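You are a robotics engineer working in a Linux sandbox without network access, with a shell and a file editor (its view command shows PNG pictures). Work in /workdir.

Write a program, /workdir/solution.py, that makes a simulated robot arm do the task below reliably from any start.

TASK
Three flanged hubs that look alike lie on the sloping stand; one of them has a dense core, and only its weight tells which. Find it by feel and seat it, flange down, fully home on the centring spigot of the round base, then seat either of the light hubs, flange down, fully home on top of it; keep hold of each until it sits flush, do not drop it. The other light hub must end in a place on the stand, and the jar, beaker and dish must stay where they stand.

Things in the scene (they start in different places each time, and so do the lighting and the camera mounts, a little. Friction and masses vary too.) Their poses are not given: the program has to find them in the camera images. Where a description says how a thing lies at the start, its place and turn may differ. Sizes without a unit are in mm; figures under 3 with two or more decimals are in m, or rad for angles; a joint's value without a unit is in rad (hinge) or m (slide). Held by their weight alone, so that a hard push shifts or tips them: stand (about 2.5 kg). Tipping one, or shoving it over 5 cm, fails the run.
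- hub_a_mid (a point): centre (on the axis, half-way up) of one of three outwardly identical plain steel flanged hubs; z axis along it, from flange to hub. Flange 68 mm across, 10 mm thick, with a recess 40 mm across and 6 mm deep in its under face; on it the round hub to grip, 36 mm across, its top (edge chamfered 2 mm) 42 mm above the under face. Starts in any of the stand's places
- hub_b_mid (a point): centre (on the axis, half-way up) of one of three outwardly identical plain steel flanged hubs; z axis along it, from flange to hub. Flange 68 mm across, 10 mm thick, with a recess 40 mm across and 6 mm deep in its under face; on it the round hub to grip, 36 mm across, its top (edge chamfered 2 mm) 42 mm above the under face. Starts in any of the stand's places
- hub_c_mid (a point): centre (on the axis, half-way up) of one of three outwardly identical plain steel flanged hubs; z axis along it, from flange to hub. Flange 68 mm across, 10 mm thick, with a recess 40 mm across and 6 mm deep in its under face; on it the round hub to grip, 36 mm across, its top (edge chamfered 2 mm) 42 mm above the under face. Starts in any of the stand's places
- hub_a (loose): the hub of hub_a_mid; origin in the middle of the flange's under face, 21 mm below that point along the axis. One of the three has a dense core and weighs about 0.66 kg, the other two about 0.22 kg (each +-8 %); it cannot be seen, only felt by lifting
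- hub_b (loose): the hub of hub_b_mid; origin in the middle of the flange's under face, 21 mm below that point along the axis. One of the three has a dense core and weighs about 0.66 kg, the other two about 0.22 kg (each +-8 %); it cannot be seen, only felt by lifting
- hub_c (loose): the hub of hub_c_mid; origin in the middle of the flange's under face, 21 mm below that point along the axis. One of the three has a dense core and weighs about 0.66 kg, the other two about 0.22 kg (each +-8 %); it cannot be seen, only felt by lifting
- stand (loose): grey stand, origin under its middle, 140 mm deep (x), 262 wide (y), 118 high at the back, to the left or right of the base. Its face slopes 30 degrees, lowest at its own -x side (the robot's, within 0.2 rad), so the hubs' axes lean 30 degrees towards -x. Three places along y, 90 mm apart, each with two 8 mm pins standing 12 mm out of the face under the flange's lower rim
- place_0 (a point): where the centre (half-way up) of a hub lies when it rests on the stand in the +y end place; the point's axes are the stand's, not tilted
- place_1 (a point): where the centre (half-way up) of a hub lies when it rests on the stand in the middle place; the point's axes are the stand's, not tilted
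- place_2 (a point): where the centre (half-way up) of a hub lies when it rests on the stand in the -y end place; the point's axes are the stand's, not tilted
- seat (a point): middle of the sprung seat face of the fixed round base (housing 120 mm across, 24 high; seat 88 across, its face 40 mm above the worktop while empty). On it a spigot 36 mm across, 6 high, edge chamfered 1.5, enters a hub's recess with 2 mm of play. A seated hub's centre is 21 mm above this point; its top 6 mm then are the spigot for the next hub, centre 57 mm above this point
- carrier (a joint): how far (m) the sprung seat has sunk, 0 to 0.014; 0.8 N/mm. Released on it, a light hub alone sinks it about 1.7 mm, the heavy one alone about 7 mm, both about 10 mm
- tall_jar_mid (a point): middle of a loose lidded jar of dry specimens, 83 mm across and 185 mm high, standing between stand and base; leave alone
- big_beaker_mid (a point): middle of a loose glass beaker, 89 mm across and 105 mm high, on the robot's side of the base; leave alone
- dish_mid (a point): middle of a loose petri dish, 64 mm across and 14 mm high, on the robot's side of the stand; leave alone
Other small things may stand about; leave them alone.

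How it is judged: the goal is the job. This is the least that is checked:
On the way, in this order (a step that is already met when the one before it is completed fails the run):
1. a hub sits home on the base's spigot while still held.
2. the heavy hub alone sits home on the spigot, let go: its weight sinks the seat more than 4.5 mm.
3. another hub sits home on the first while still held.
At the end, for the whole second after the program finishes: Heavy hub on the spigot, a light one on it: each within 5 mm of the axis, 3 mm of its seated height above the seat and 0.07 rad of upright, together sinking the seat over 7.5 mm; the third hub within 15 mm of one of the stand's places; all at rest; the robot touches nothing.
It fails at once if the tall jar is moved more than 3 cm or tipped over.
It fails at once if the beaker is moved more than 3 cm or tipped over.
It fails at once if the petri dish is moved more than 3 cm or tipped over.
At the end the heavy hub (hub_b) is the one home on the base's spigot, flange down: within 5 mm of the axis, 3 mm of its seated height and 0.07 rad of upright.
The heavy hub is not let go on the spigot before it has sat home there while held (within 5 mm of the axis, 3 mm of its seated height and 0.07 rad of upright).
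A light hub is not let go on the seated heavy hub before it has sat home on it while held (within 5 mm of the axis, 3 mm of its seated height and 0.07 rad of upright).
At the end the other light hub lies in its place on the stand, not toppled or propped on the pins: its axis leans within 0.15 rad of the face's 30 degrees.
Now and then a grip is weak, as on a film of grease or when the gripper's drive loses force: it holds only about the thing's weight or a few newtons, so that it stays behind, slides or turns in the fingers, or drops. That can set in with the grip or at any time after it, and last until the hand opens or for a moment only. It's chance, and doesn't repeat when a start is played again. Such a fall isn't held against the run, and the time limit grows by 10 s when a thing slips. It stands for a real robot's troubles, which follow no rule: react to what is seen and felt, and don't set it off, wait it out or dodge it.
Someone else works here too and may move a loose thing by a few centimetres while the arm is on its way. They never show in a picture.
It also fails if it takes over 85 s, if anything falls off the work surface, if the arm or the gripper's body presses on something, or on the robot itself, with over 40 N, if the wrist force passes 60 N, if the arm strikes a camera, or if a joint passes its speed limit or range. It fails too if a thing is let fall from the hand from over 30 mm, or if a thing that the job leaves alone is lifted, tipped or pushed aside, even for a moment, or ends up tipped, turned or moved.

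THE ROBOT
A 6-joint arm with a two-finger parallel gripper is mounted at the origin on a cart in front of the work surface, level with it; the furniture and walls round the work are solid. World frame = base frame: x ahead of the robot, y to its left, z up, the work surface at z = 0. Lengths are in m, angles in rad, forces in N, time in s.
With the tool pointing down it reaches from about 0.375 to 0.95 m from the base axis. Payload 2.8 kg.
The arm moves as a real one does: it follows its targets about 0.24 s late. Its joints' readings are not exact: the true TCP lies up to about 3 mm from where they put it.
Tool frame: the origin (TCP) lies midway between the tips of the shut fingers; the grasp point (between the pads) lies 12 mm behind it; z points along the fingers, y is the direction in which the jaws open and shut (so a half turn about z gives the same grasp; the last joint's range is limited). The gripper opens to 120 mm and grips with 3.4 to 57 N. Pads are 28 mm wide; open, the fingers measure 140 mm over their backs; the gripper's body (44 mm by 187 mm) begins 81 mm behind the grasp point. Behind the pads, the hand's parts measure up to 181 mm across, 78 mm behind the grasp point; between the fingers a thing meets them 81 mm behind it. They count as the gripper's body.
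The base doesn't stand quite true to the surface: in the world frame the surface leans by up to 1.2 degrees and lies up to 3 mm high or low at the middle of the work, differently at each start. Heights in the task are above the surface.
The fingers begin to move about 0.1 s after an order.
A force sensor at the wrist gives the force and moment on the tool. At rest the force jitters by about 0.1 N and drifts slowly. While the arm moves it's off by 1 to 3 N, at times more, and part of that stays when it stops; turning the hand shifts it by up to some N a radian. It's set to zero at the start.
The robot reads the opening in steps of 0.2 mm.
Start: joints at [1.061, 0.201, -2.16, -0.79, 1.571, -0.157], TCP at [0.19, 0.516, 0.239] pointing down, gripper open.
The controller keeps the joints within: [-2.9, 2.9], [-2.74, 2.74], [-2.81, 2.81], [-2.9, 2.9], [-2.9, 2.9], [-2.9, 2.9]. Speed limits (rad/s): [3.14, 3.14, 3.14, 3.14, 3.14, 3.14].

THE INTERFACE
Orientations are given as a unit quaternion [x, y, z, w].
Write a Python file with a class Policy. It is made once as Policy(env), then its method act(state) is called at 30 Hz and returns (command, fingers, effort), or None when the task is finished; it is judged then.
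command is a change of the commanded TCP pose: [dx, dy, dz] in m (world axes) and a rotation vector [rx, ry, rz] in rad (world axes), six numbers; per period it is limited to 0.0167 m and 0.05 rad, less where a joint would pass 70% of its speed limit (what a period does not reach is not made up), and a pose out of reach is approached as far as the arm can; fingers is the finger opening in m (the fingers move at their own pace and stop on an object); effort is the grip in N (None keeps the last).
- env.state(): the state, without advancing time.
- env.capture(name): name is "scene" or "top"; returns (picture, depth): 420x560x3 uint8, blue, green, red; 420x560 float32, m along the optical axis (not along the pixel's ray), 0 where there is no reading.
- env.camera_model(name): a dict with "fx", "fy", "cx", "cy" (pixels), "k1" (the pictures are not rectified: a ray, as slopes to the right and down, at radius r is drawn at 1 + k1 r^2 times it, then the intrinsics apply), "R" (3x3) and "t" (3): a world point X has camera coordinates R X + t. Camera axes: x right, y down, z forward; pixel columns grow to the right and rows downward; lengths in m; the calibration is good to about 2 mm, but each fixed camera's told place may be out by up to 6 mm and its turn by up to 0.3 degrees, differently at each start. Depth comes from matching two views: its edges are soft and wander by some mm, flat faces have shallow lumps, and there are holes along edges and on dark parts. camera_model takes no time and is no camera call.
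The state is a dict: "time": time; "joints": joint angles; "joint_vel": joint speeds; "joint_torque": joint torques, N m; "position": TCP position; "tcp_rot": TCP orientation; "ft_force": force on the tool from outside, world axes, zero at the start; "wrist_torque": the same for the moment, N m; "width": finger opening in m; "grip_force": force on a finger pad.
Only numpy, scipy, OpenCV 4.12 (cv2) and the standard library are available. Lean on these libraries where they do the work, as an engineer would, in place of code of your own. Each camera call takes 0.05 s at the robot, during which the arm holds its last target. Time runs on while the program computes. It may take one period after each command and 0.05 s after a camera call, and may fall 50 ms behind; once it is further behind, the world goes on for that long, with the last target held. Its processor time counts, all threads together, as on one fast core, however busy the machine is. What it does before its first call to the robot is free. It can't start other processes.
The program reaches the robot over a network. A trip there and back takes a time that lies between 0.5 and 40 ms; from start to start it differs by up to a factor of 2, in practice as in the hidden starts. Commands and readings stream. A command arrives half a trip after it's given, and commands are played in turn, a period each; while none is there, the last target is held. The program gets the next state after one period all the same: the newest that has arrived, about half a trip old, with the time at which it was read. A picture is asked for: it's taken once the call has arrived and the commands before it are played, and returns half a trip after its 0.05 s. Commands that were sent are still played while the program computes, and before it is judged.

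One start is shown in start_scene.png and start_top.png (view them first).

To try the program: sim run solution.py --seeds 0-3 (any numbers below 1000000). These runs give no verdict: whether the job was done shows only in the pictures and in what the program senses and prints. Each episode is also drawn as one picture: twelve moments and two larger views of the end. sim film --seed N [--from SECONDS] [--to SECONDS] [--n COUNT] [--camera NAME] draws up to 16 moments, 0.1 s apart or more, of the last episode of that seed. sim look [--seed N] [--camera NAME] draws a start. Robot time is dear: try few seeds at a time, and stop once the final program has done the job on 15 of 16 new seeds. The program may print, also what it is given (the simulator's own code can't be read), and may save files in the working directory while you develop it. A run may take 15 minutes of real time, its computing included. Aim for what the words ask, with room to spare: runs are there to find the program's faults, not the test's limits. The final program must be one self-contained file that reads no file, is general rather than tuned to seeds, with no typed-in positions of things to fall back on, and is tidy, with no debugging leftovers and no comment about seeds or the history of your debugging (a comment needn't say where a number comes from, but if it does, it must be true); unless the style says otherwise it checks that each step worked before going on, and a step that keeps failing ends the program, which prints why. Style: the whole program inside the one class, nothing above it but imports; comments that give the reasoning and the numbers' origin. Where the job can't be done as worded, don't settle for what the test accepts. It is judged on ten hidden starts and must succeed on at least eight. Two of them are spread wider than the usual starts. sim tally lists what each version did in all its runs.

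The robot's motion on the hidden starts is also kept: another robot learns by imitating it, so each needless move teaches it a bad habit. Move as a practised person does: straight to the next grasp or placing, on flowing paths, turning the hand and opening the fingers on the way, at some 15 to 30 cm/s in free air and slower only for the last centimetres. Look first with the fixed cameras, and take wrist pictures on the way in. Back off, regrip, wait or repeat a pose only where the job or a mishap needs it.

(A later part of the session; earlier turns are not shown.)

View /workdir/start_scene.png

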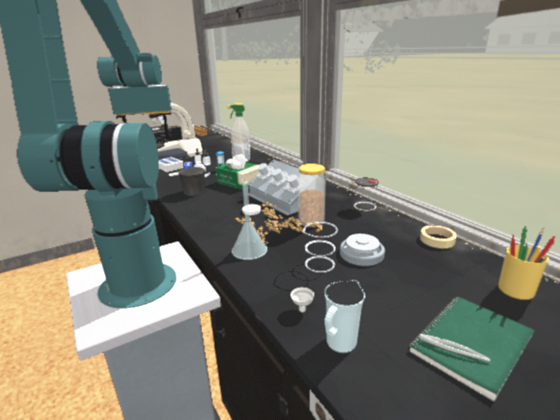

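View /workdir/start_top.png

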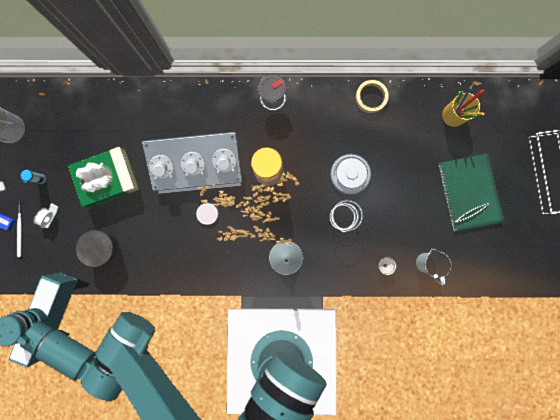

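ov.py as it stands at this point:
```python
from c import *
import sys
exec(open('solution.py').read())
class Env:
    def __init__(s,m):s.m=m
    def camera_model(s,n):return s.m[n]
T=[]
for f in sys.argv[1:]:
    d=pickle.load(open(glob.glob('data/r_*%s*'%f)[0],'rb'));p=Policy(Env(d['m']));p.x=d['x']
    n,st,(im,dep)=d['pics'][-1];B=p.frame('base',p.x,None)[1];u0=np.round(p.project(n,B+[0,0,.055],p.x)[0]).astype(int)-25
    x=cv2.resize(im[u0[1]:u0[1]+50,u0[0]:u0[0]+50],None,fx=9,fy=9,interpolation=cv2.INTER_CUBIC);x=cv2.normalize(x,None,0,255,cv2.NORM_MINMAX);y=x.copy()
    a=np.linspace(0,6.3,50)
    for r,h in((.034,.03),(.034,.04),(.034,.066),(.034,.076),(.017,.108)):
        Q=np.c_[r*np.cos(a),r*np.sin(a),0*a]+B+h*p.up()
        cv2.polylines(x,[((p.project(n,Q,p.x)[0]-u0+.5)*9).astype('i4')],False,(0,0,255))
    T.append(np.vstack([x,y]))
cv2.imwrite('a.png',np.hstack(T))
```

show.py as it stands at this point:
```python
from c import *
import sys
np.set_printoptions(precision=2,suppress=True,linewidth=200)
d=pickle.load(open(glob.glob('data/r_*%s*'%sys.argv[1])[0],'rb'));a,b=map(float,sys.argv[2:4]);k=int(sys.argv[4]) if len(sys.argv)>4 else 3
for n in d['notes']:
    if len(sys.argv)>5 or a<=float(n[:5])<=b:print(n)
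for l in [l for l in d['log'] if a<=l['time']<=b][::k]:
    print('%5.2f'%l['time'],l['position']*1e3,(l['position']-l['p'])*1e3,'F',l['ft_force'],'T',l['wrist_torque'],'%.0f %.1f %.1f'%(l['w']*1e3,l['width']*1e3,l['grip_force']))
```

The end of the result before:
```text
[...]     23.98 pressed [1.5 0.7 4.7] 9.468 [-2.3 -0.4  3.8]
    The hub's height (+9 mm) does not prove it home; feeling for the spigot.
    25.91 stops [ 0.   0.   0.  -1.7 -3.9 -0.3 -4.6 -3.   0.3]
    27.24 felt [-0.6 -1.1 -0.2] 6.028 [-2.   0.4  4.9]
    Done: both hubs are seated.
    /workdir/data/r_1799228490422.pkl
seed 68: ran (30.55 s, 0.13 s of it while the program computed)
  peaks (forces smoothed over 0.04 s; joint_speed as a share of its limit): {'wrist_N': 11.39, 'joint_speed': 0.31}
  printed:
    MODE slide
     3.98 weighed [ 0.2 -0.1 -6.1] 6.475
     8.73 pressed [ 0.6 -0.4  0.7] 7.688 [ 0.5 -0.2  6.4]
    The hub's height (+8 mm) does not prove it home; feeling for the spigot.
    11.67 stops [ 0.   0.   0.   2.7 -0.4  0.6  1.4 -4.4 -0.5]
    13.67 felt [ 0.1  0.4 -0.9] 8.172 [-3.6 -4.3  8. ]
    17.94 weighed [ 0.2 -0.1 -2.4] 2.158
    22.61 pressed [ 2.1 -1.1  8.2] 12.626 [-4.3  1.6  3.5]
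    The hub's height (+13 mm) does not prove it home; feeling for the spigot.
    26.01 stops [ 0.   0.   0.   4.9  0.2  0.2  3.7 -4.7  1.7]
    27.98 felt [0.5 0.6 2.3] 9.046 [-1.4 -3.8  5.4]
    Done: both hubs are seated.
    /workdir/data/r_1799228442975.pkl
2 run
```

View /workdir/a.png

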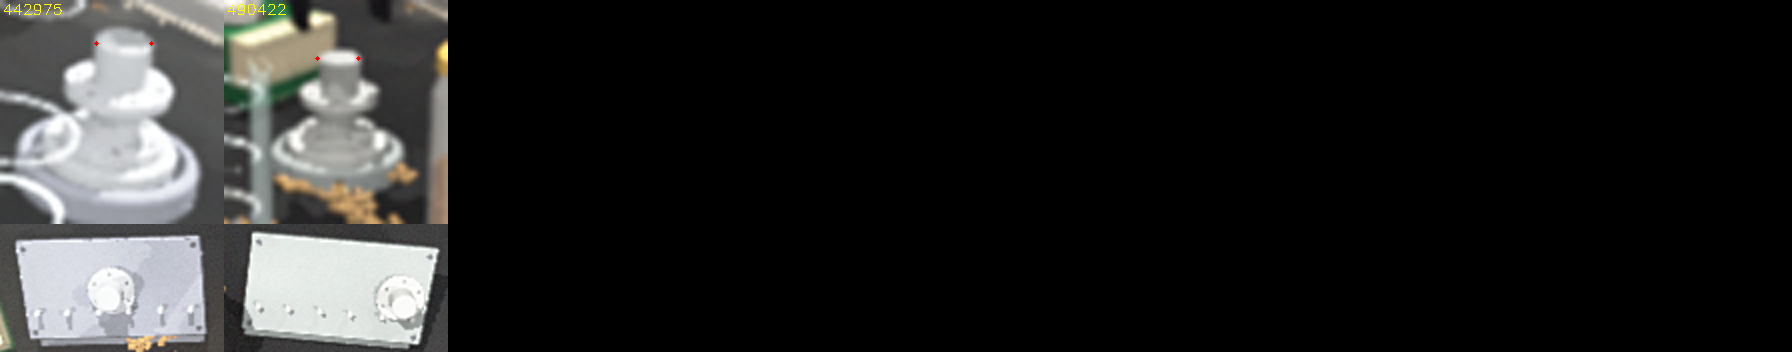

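```bash
cd /workdir; python3 ov.py 442975 490422; python3 show.py 442975 22 30 5
```

View /workdir/a.png

```text
22.61 pressed [ 2.1 -1.1  8.2] 12.626 [-4.3  1.6  3.5]
26.01 stops [ 0.   0.   0.   4.9  0.2  0.2  3.7 -4.7  1.7]
27.98 felt [0.5 0.6 2.3] 9.046 [-1.4 -3.8  5.4]
22.01 [ 611.44 -225.37   91.92] [ 0.79 -0.29 -2.08] F [-3.27  1.94  2.56] T [ 0.45  0.78 -0.21] 0 35.2 45.0
22.18 [ 611.58 -225.36   92.99] [ 1.26 -0.37 -0.99] F [-5.13  2.19  1.43] T [ 0.61  1.12 -0.31] 0 35.2 45.0
22.34 [ 611.65 -225.37   93.54] [ 1.93 -0.58 -0.6 ] F [-5.56  2.7   1.11] T [ 0.69  1.27 -0.37] 0 35.2 45.0
22.51 [ 611.71 -225.37   93.84] [ 2.61 -0.79 -0.24] F [-5.76  2.86  1.06] T [ 0.73  1.34 -0.39] 0 35.2 45.0
22.68 [ 611.49 -225.23   94.1 ] [ 2.83 -0.8   0.03] F [-2.75  1.57  0.89] T [ 0.52  0.69 -0.18] 0 35.2 45.0
22.84 [ 610.39 -224.3    93.6 ] [1.73 0.12 0.41] F [-0.07  4.51  1.44] T [ 0.42 -0.07  0.07] 0 35.2 45.0
23.01 [ 609.29 -224.01   93.11] [0.6  0.41 2.46] F [ 0.48  0.43 -1.61] T [ 0.4  -0.09  0.07] 0 35.2 45.0
23.18 [ 609.22 -224.     93.26] [0.51 0.42 3.28] F [-0.83  0.66 -2.06] T [ 0.47  0.14 -0.03] 0 35.2 45.0
23.34 [ 609.9  -224.22   93.39] [1.2  0.2  2.95] F [ 0.82  0.79 -1.51] T [ 0.4  -0.07  0.07] 0 35.2 45.0
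23.51 [ 609.56 -224.18   91.55] [0.83 0.26 1.46] F [ 1.23  0.51 -0.15] T [ 0.34 -0.22  0.13] 0 35.2 45.0
23.68 [ 609.31 -224.2    90.72] [0.46 0.24 0.52] F [1.76 0.78 0.59] T [ 0.3  -0.31  0.16] 0 35.2 45.0
23.84 [ 609.16 -224.23   90.23] [-3.42 -3.11  0.05] F [1.8  0.84 1.07] T [ 0.3  -0.36  0.17] 0 35.2 45.0
24.01 [ 609.03 -224.3    89.53] [-0.3  -5.13 -0.77] F [0.34 1.71 1.54] T [ 0.45 -0.01  0.05] 0 35.2 45.0
24.18 [ 609.03 -224.18   89.53] [ 3.49 -3.89 -0.58] F [ 0.2  -0.8   1.63] T [-0.03 -0.01  0.01] 0 35.2 45.0
24.34 [ 609.05 -223.1    89.48] [ 5.53  0.61 -0.64] F [ 1.72 -1.23  1.7 ] T [-0.24 -0.28  0.09] 0 35.2 45.0
24.51 [ 607.05 -221.83   89.06] [-0.98  1.   -1.03] F [ 5.89 -2.43  2.29] T [-0.42 -1.28  0.47] 0 35.2 45.0
24.68 [ 606.87 -221.69   89.07] [-4.75 -0.08 -1.12] F [ 6.37 -2.57  1.7 ] T [-0.48 -1.33  0.47] 0 35.2 45.0
24.84 [ 607.12 -221.86   88.75] [-7.04 -0.45 -1.51] F [ 1.73 -0.93  1.88] T [-0.14 -0.42  0.13] 0 35.2 45.0
25.01 [ 609.02 -221.8    88.22] [-7.63 -0.56 -1.88] F [-2.74  0.36  1.36] T [ 0.12  0.55 -0.23] 0 35.2 45.0
25.18 [ 612.08 -221.68   88.88] [-2.84  0.61 -1.26] F [-7.02  0.5   1.18] T [ 0.16  1.46 -0.57] 0 35.2 45.0
25.34 [ 613.22 -222.     89.2 ] [ 2.81  3.25 -1.13] F [-9.53  0.08  1.53] T [ 0.08  2.04 -0.79] 0 35.2 45.0
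25.51 [ 613.23 -221.98   89.25] [ 4.03  5.54 -0.96] F [-9.14 -0.14  1.61] T [ 0.02  1.93 -0.78] 0 35.2 45.0
25.68 [ 612.88 -222.21   89.57] [ 4.78  7.56 -0.57] F [-4.64  0.73  1.12] T [ 0.25  1.01 -0.39] 0 35.2 45.0
25.84 [ 612.45 -223.52   90.12] [5.45 8.49 0.03] F [-1.05  2.47  0.61] T [0.7 0.1 0. ] 0 35.2 45.0
26.01 [ 610.86 -226.61   90.45] [4.66 6.95 0.02] F [1.41 5.69 1.3 ] T [ 1.35 -0.26  0.16] 0 35.2 45.0
26.18 [ 609.5  -229.52   90.64] [ 1.17 -1.63  0.19] F [1.66 5.66 0.97] T [ 1.33 -0.33  0.18] 0 35.2 45.0
26.34 [ 609.46 -229.57   90.6 ] [-0.57 -6.18  0.13] F [2.34 5.85 0.77] T [ 1.41 -0.43  0.21] 0 35.2 45.0
26.51 [ 609.12 -229.99   91.12] [-1.09 -6.89  1.54] F [-0.22  0.1   0.52] T [0.28 0.03 0.03] 0 35.8 4.0
26.68 [ 609.48 -226.92   90.55] [-0.74 -3.74  1.52] F [-0.28 -0.94 -0.  ] T [-0.05  0.1   0.  ] 0 35.8 4.0
26.84 [ 609.8  -225.26   90.38] [-0.42 -1.91  1.45] F [-0.45 -2.9   0.71] T [-0.38  0.17 -0.05] 0 35.8 4.0
27.01 [ 609.9  -224.67   90.31] [-0.27 -0.89  1.27] F [-1.38 -3.27  1.25] T [-0.49  0.3  -0.12] 0 35.8 4.0
27.18 [ 609.88 -224.34   89.49] [-0.29 -0.1   0.53] F [-0.31 -3.53  1.64] T [-0.58  0.07 -0.03] 0 35.8 4.0
27.34 [ 609.89 -224.01   88.94] [-0.3   0.71 -0.21] F [-0.27 -3.46  1.83] T [-0.61  0.06 -0.03] 0 35.8 4.0
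27.51 [ 609.89 -223.83   88.65] [-0.32  1.38 -0.47] F [-0.2  -3.59  2.6 ] T [-0.69  0.05 -0.03] 0 35.8 4.0
27.68 [ 609.9  -223.54   88.3 ] [-0.35  2.12 -0.85] F [-0.06 -3.25  2.68] T [-0.64  0.02 -0.01] 0 35.8 4.0
27.84 [ 609.92 -223.5    88.15] [-0.4   2.62 -1.05] F [-0.21 -3.37  2.89] T [-0.67  0.05 -0.04] 0 35.8 4.0
28.01 [ 610.1  -223.61   88.02] [-0.18  2.76 -1.24] F [-2.41 -2.72  2.66] T [-0.53  0.54 -0.23] 0 35.8 4.0
28.18 [ 610.19 -223.92   87.8 ] [-0.09  2.45 -1.46] F [-3.46 -0.84  2.89] T [-0.13  0.7  -0.25] 66 35.8 4.0
28.34 [ 610.93 -223.69   87.82] [ 0.69  2.68 -4.45] F [-0.64  0.46  0.59] T [ 0.27  0.11 -0.02] 66 51.5 0.2
28.51 [ 610.73 -224.46   87.66] [  0.82   1.9  -30.07] F [ 0.42  0.79 -0.  ] T [ 0.33 -0.    0.03] 66 65.5 0.0
28.68 [ 610.72 -225.71   96.76] [  1.2    0.63 -51.56] F [ 1.03  0.93 -0.08] T [0.34 0.01 0.01] 66 65.9 0.0
28.84 [ 612.79 -226.67  125.2 ] [  3.4   -0.34 -34.06] F [-0.51 -0.3   0.31] T [0.33 0.04 0.01] 66 65.9 0.0
29.01 [ 613.15 -226.86  148.92] [  3.77  -0.53 -10.34] F [-0.07  0.66  0.69] T [0.3  0.02 0.02] 66 65.9 0.0
```

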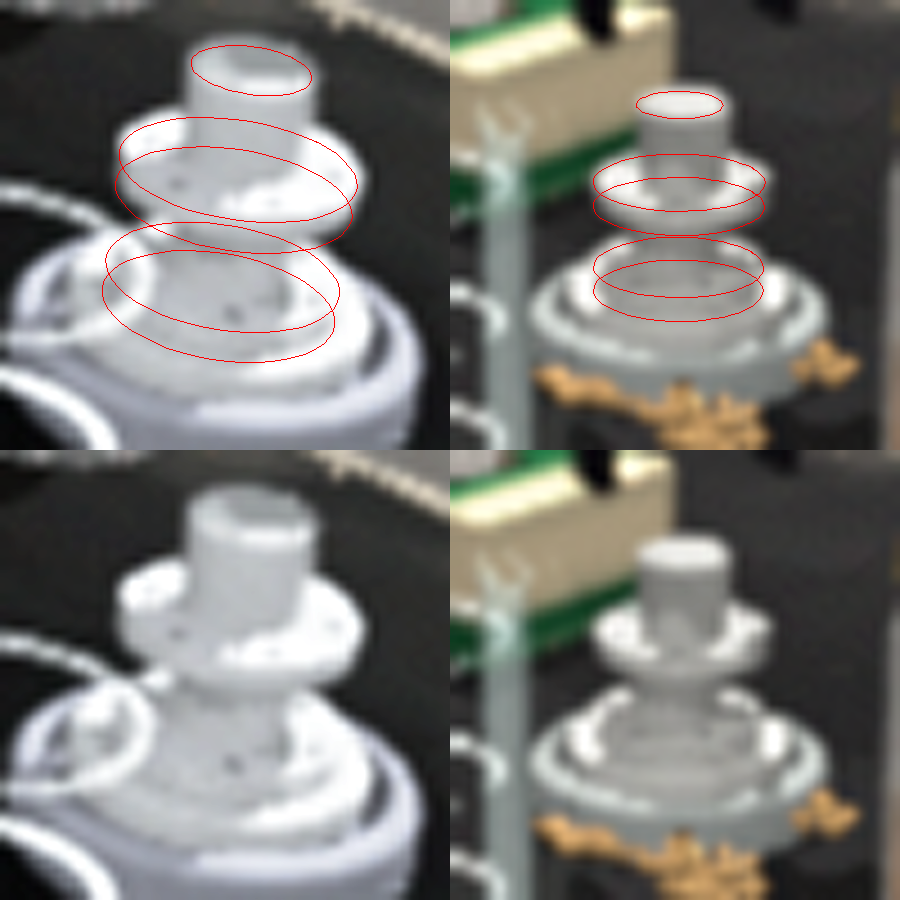

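```bash
cd /workdir; md5sum solution.py; sim run solution.py --seeds 100-107
```

```text
891de28d042aefb74322405db4a35076  solution.py
seed 100: ran (21.02 s, 0.2 s of it while the program computed)
  peaks (forces smoothed over 0.04 s; joint_speed as a share of its limit): {'wrist_N': 7.15, 'joint_speed': 0.26}
  printed:
    Done: both hubs are seated.
seed 101: ran (27.62 s, 0.55 s of it while the program computed)
  peaks (forces smoothed over 0.04 s; joint_speed as a share of its limit): {'wrist_N': 7.12, 'joint_speed': 0.27}
  printed:
    Done: both hubs are seated.
seed 102: ran (21.14 s, 0.09 s of it while the program computed)
  peaks (forces smoothed over 0.04 s; joint_speed as a share of its limit): {'wrist_N': 8.47, 'joint_speed': 0.54}
  printed:
    Done: both hubs are seated.
seed 103: ran (22.4 s, 0.52 s of it while the program computed)
  peaks (forces smoothed over 0.04 s; joint_speed as a share of its limit): {'wrist_N': 7.36, 'joint_speed': 0.44}
  printed:
    Done: both hubs are seated.
seed 104: ran (19.74 s, 0.11 s of it while the program computed)
  peaks (forces smoothed over 0.04 s; joint_speed as a share of its limit): {'wrist_N': 7.65, 'joint_speed': 0.41}
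  printed:
    Done: both hubs are seated.
seed 105: ran (23.89 s, 0.06 s of it while the program computed)
  peaks (forces smoothed over 0.04 s; joint_speed as a share of its limit): {'wrist_N': 7.77, 'joint_speed': 0.51}
  printed:
    Done: both hubs are seated.
seed 106: ran (25.03 s, 0.07 s of it while the program computed)
  peaks (forces smoothed over 0.04 s; joint_speed as a share of its limit): {'wrist_N': 10.41, 'joint_speed': 0.32}
  printed:
    Done: both hubs are seated.
seed 107: ran (20.17 s, 0.12 s of it while the program computed)
  peaks (forces smoothed over 0.04 s; joint_speed as a share of its limit): {'wrist_N': 7.33, 'joint_speed': 0.55}
  printed:
    Done: both hubs are seated.
seed 100 drawn, picture: /workdir/pics/film_68_100.png
seed 101 drawn, picture: /workdir/pics/film_68_101.png
seed 102 drawn, picture: /workdir/pics/film_68_102.png
seed 103 drawn, picture: /workdir/pics/film_68_103.png
seed 104 drawn, picture: /workdir/pics/film_68_104.png
seed 105 drawn, picture: /workdir/pics/film_68_105.png
seed 106 drawn, picture: /workdir/pics/film_68_106.png
seed 107 drawn, picture: /workdir/pics/film_68_107.png
8 run
```

View /workdir/pics/film_68_100.png

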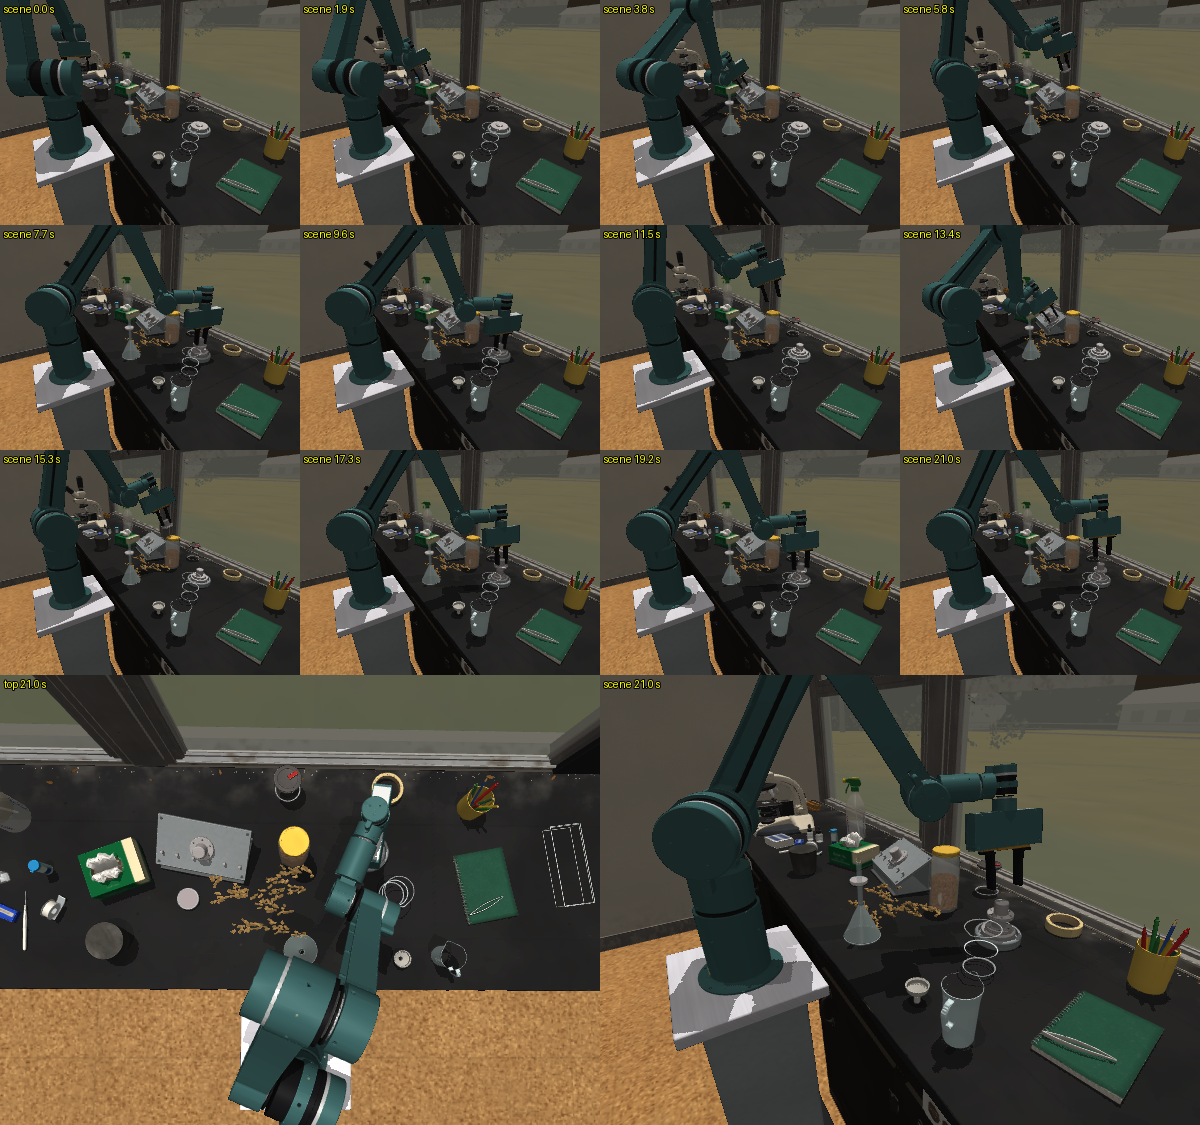

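```bash
cd /workdir; sim run solution.py --seeds 108-115 | grep -v drawn; python3 - <<'E'
import cv2,glob,numpy as np
for k,(a,b) in enumerate(((100,108),(108,116))):
    T=[]
    for s in range(a,b):
        im=cv2.imread(sorted(glob.glob('pics/film_*_%d.png'%s))[-1])
        top=im[675:,:600][100:290,110:480]; sc=im[675:,600:][140:330,220:480]
        t=np.hstack([cv2.resize(top,None,fx=1.1,fy=2.0)[:0,:0].reshape(0,0,3) if 0 else cv2.resize(top,None,fx=1.5,fy=1.5,interpolation=cv2.INTER_CUBIC),cv2.resize(sc,None,fx=1.5,fy=1.5,interpolation=cv2.INTER_CUBIC)])
        t=np.clip(t*1.35,0,255).astype(np.uint8)
        cv2.putText(t,str(s),(5,20),0,.7,(0,255,255),2);T.append(t)
    cv2.imwrite('e%d.png'%k,np.vstack([np.hstack(T[i:i+2]) for i in range(0,8,2)]))
E
```

View /workdir/e0.png

View /workdir/e1.png

```text
seed 108: ran (21.32 s, 0.07 s of it while the program computed)
  peaks (forces smoothed over 0.04 s; joint_speed as a share of its limit): {'wrist_N': 8.09, 'joint_speed': 0.49}
  printed:
    Done: both hubs are seated.
seed 109: ran (21.94 s, 0.19 s of it while the program computed)
  peaks (forces smoothed over 0.04 s; joint_speed as a share of its limit): {'wrist_N': 6.99, 'joint_speed': 0.43}
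  printed:
    Done: both hubs are seated.
seed 110: ran (20.93 s, 0.14 s of it while the program computed)
  peaks (forces smoothed over 0.04 s; joint_speed as a share of its limit): {'wrist_N': 6.99, 'joint_speed': 0.44}
  printed:
    Done: both hubs are seated.
seed 111: ran (23.13 s, 0.15 s of it while the program computed)
  peaks (forces smoothed over 0.04 s; joint_speed as a share of its limit): {'wrist_N': 8.56, 'joint_speed': 0.3}
  printed:
    The hub's height (+5 mm) does not prove it home; feeling for the spigot.
    Done: both hubs are seated.
seed 112: ran (20.86 s, 0.07 s of it while the program computed)
  peaks (forces smoothed over 0.04 s; joint_speed as a share of its limit): {'wrist_N': 8.56, 'joint_speed': 0.25}
  printed:
    Done: both hubs are seated.
seed 113: ran (23.02 s, 0.09 s of it while the program computed)
  peaks (forces smoothed over 0.04 s; joint_speed as a share of its limit): {'wrist_N': 9.68, 'joint_speed': 0.54}
  printed:
    Done: both hubs are seated.
seed 114: ran (28.02 s, 0.1 s of it while the program computed)
  peaks (forces smoothed over 0.04 s; joint_speed as a share of its limit): {'wrist_N': 12.85, 'joint_speed': 0.37}
  printed:
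    The hub's height (+8 mm) does not prove it home; feeling for the spigot.
    The hub's height (+7 mm) does not prove it home; feeling for the spigot.
    Done: both hubs are seated.
seed 115: ran (28.57 s, 0.06 s of it while the program computed)
  peaks (forces smoothed over 0.04 s; joint_speed as a share of its limit): {'wrist_N': 7.06, 'joint_speed': 0.43}
  printed:
    Done: both hubs are seated.
8 run
```

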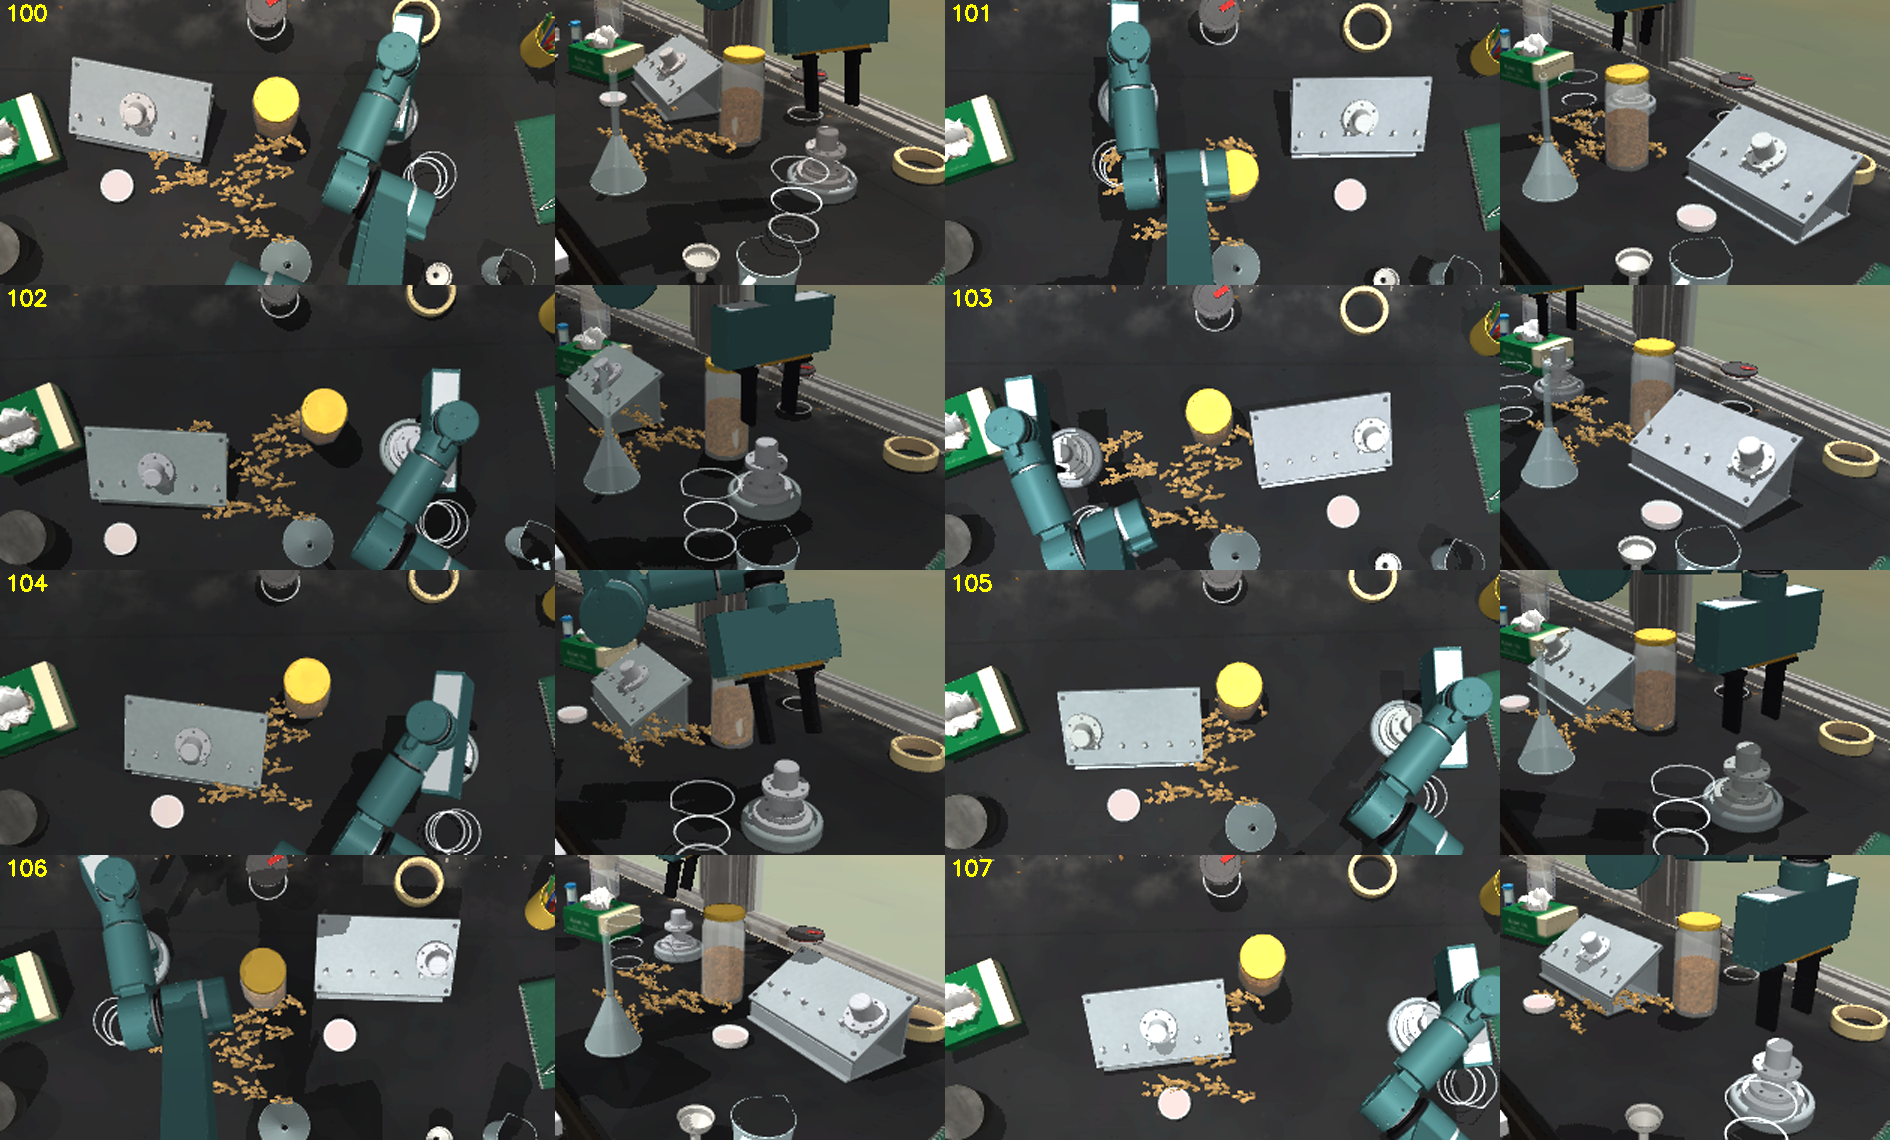

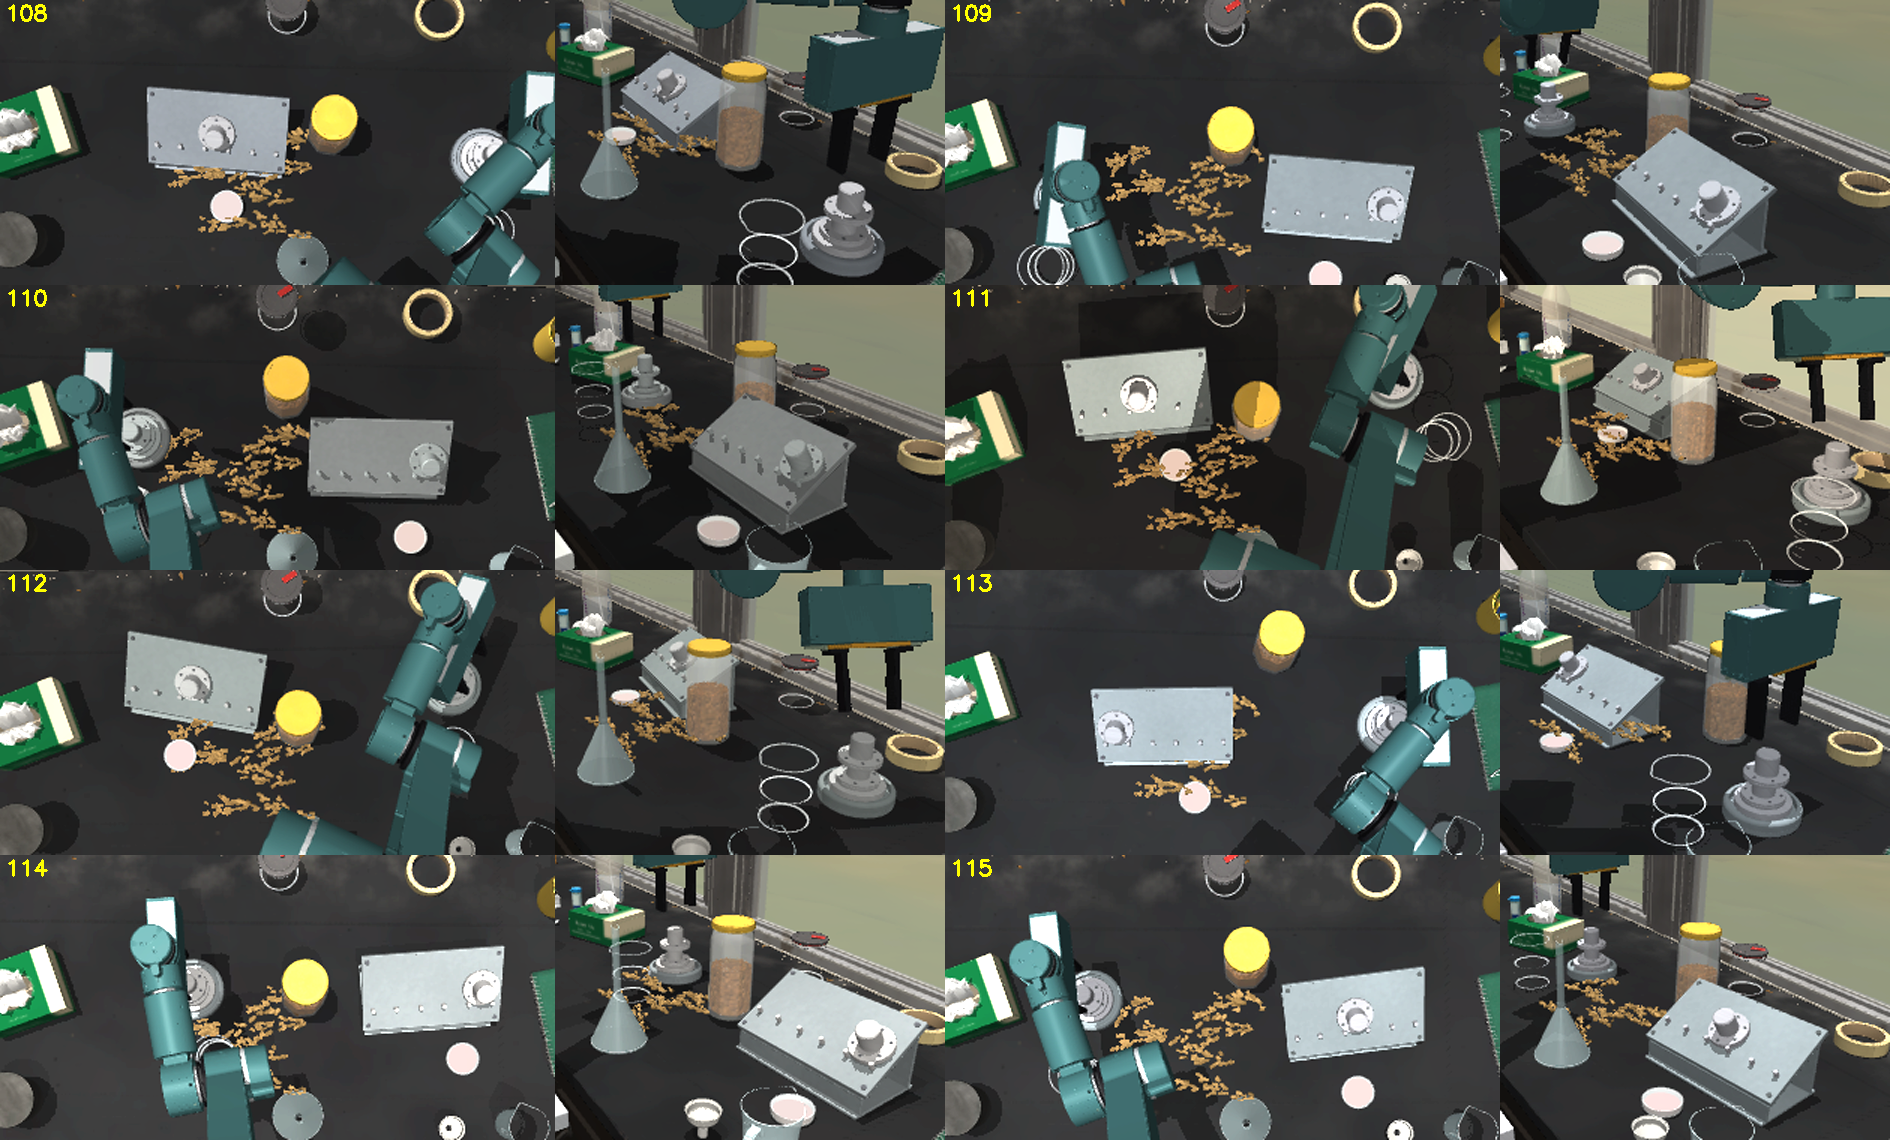

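```bash
cd /workdir; python3 - <<'E'
import cv2,glob,numpy as np
P={100:(822,165),101:(1630,100),102:(765,478),103:(1557,375),104:(783,805),105:(1745,788),106:(678,937),107:(1775,1085),
108:(845,228),109:(1548,112),110:(646,382),111:(1832,482),112:(858,775),113:(1764,792),114:(675,955),115:(1592,955)}
T=[]
for s,(x,y) in P.items():
    im=cv2.imread(sorted(glob.glob('pics/film_*_%d.png'%s))[-1])
    cx=int((x%945-555)/1.5+820); cy=int((y%285)/1.5+815)
    t=cv2.resize(im[cy-38:cy+38,cx-38:cx+38],(380,380),interpolation=cv2.INTER_CUBIC)
    t=np.clip(t*1.35,0,255).astype(np.uint8);cv2.putText(t,str(s),(5,20),0,.7,(0,255,255),2);T.append(t)
cv2.imwrite('a.png',np.vstack([np.hstack(T[i:i+4]) for i in range(0,16,4)]))
E
sim tally | tail -15; md5sum solution.py; sim film --seed 114 --from 6 --to 28 --n 16
```

View /workdir/a.png

```text
versions 1-5: 24 runs
version 6, dev2.py: 2 runs, on seeds 30-31; peak wrist force 24 N, highest fall 0 mm, largest shift of a thing to be left alone 0 mm
version 7, dev2.py: 2 runs, on seeds 32-33; peak wrist force 26 N, highest fall 0 mm, largest shift of a thing to be left alone 0 mm
version 8, dev2.py: 8 runs, on seeds 40-47; peak wrist force 18 N, highest fall 196 mm, largest shift of a thing to be left alone 65 mm
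version 9, dev2.py: 3 runs, on seeds 50-52; peak wrist force 61 N, highest fall 25 mm, largest shift of a thing to be left alone 11 mm
version 10, dev2.py: 4 runs, on seeds 53-56; peak wrist force 13 N, highest fall 0 mm, largest shift of a thing to be left alone 0 mm
version 11, dev2.py: 4 runs, on seeds 50-53; peak wrist force 23 N, highest fall 18 mm, largest shift of a thing to be left alone 34 mm
version 12, dev2.py: 1 runs, on seeds 57; peak wrist force 19 N, highest fall 0 mm, largest shift of a thing to be left alone 0 mm
version 13, dev2.py: 2 runs, on seeds 58-59; peak wrist force 13 N, highest fall 0 mm, largest shift of a thing to be left alone 0 mm
version 14, dev2.py: 4 runs, on seeds 59-62; peak wrist force 14 N, highest fall 0 mm, largest shift of a thing to be left alone 0 mm
version 15, dev2.py: 4 runs, on seeds 63-66; peak wrist force 13 N, highest fall 0 mm, largest shift of a thing to be left alone 0 mm
version 16, dev2.py: 2 runs, on seeds 67-68; peak wrist force 11 N, highest fall 0 mm, largest shift of a thing to be left alone 0 mm
version 17, solution.py as it stands: 16 runs, on seeds 100-115; peak wrist force 13 N, highest fall 0 mm, largest shift of a thing to be left alone 0 mm
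891de28d042aefb74322405db4a35076  solution.py
picture: /workdir/pics/part_4_114.png
```

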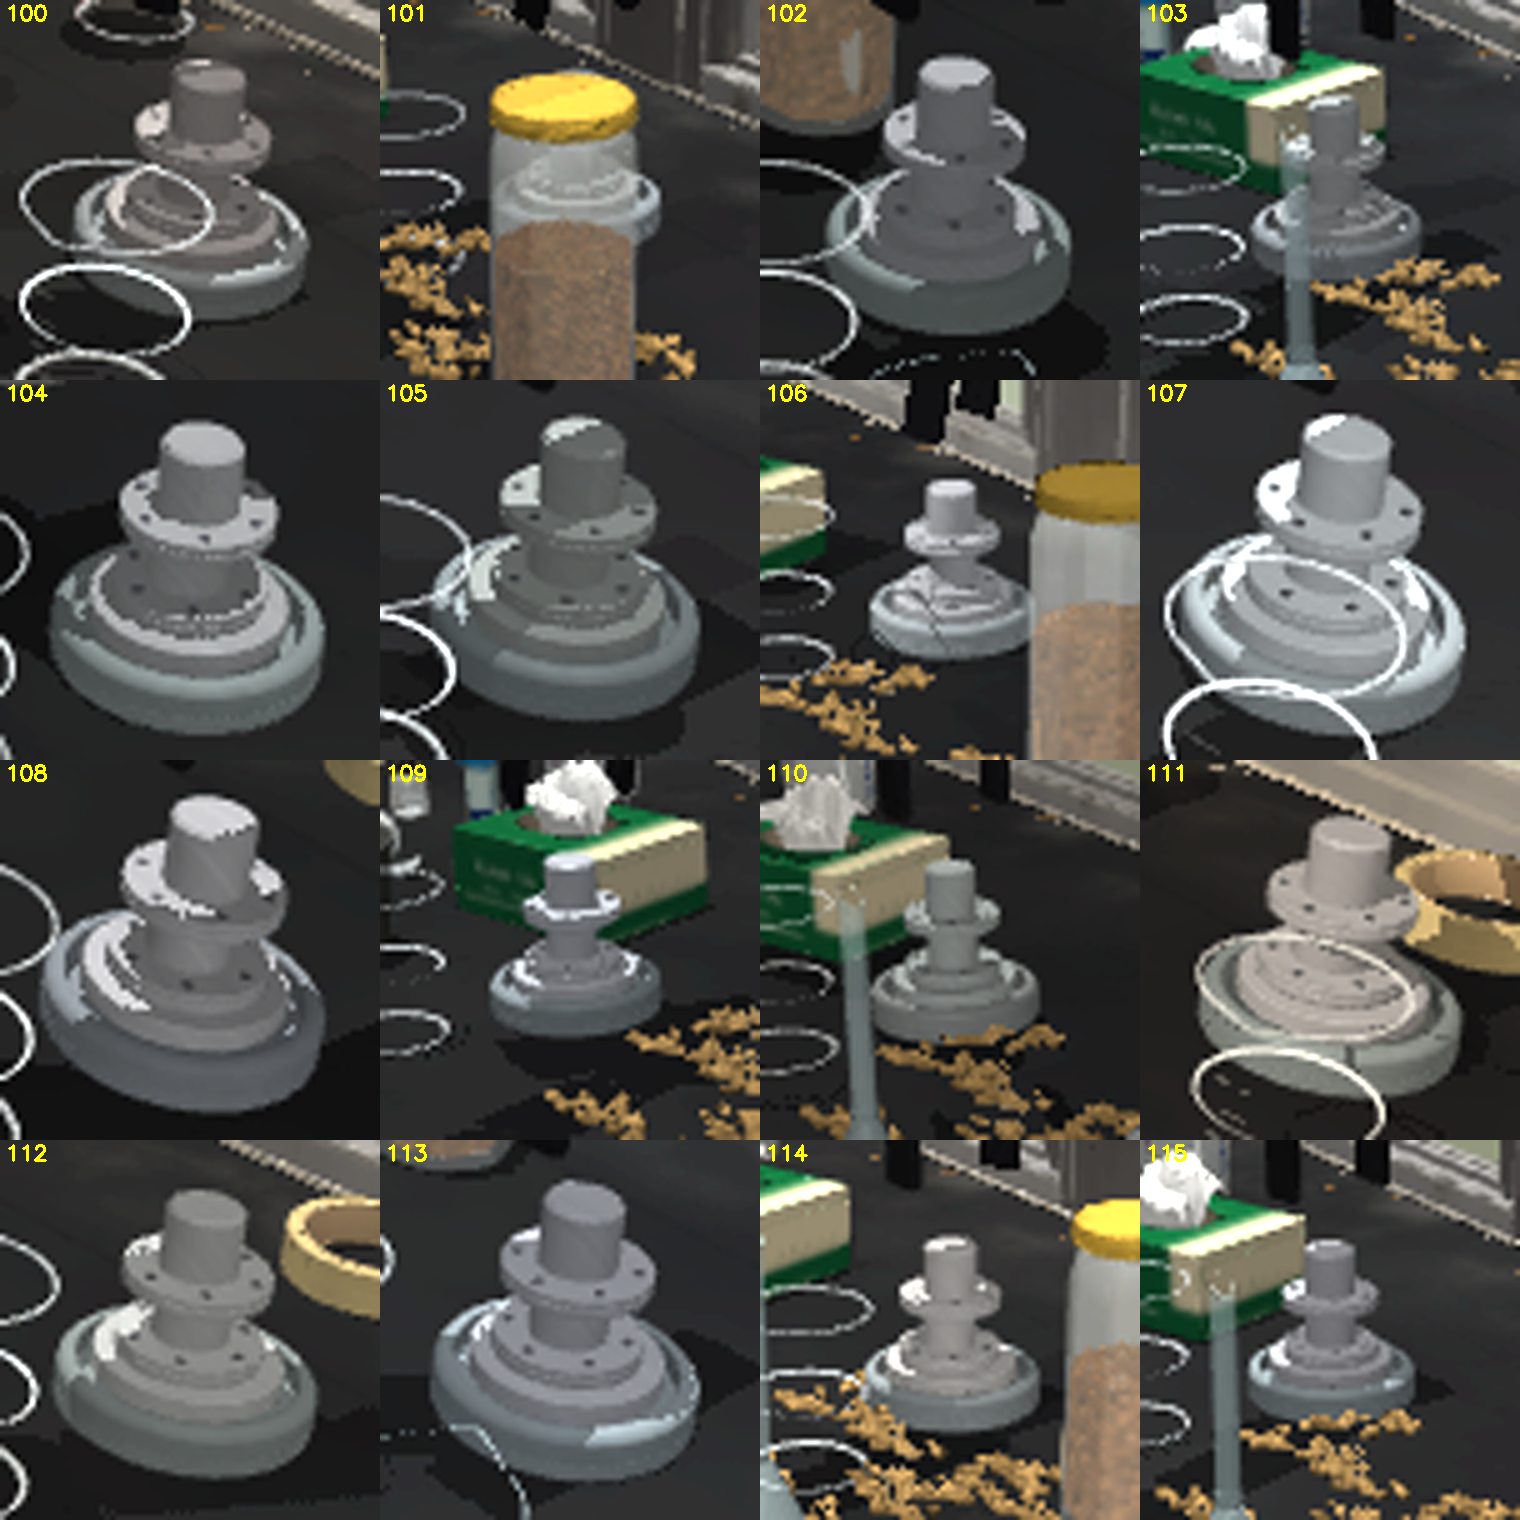

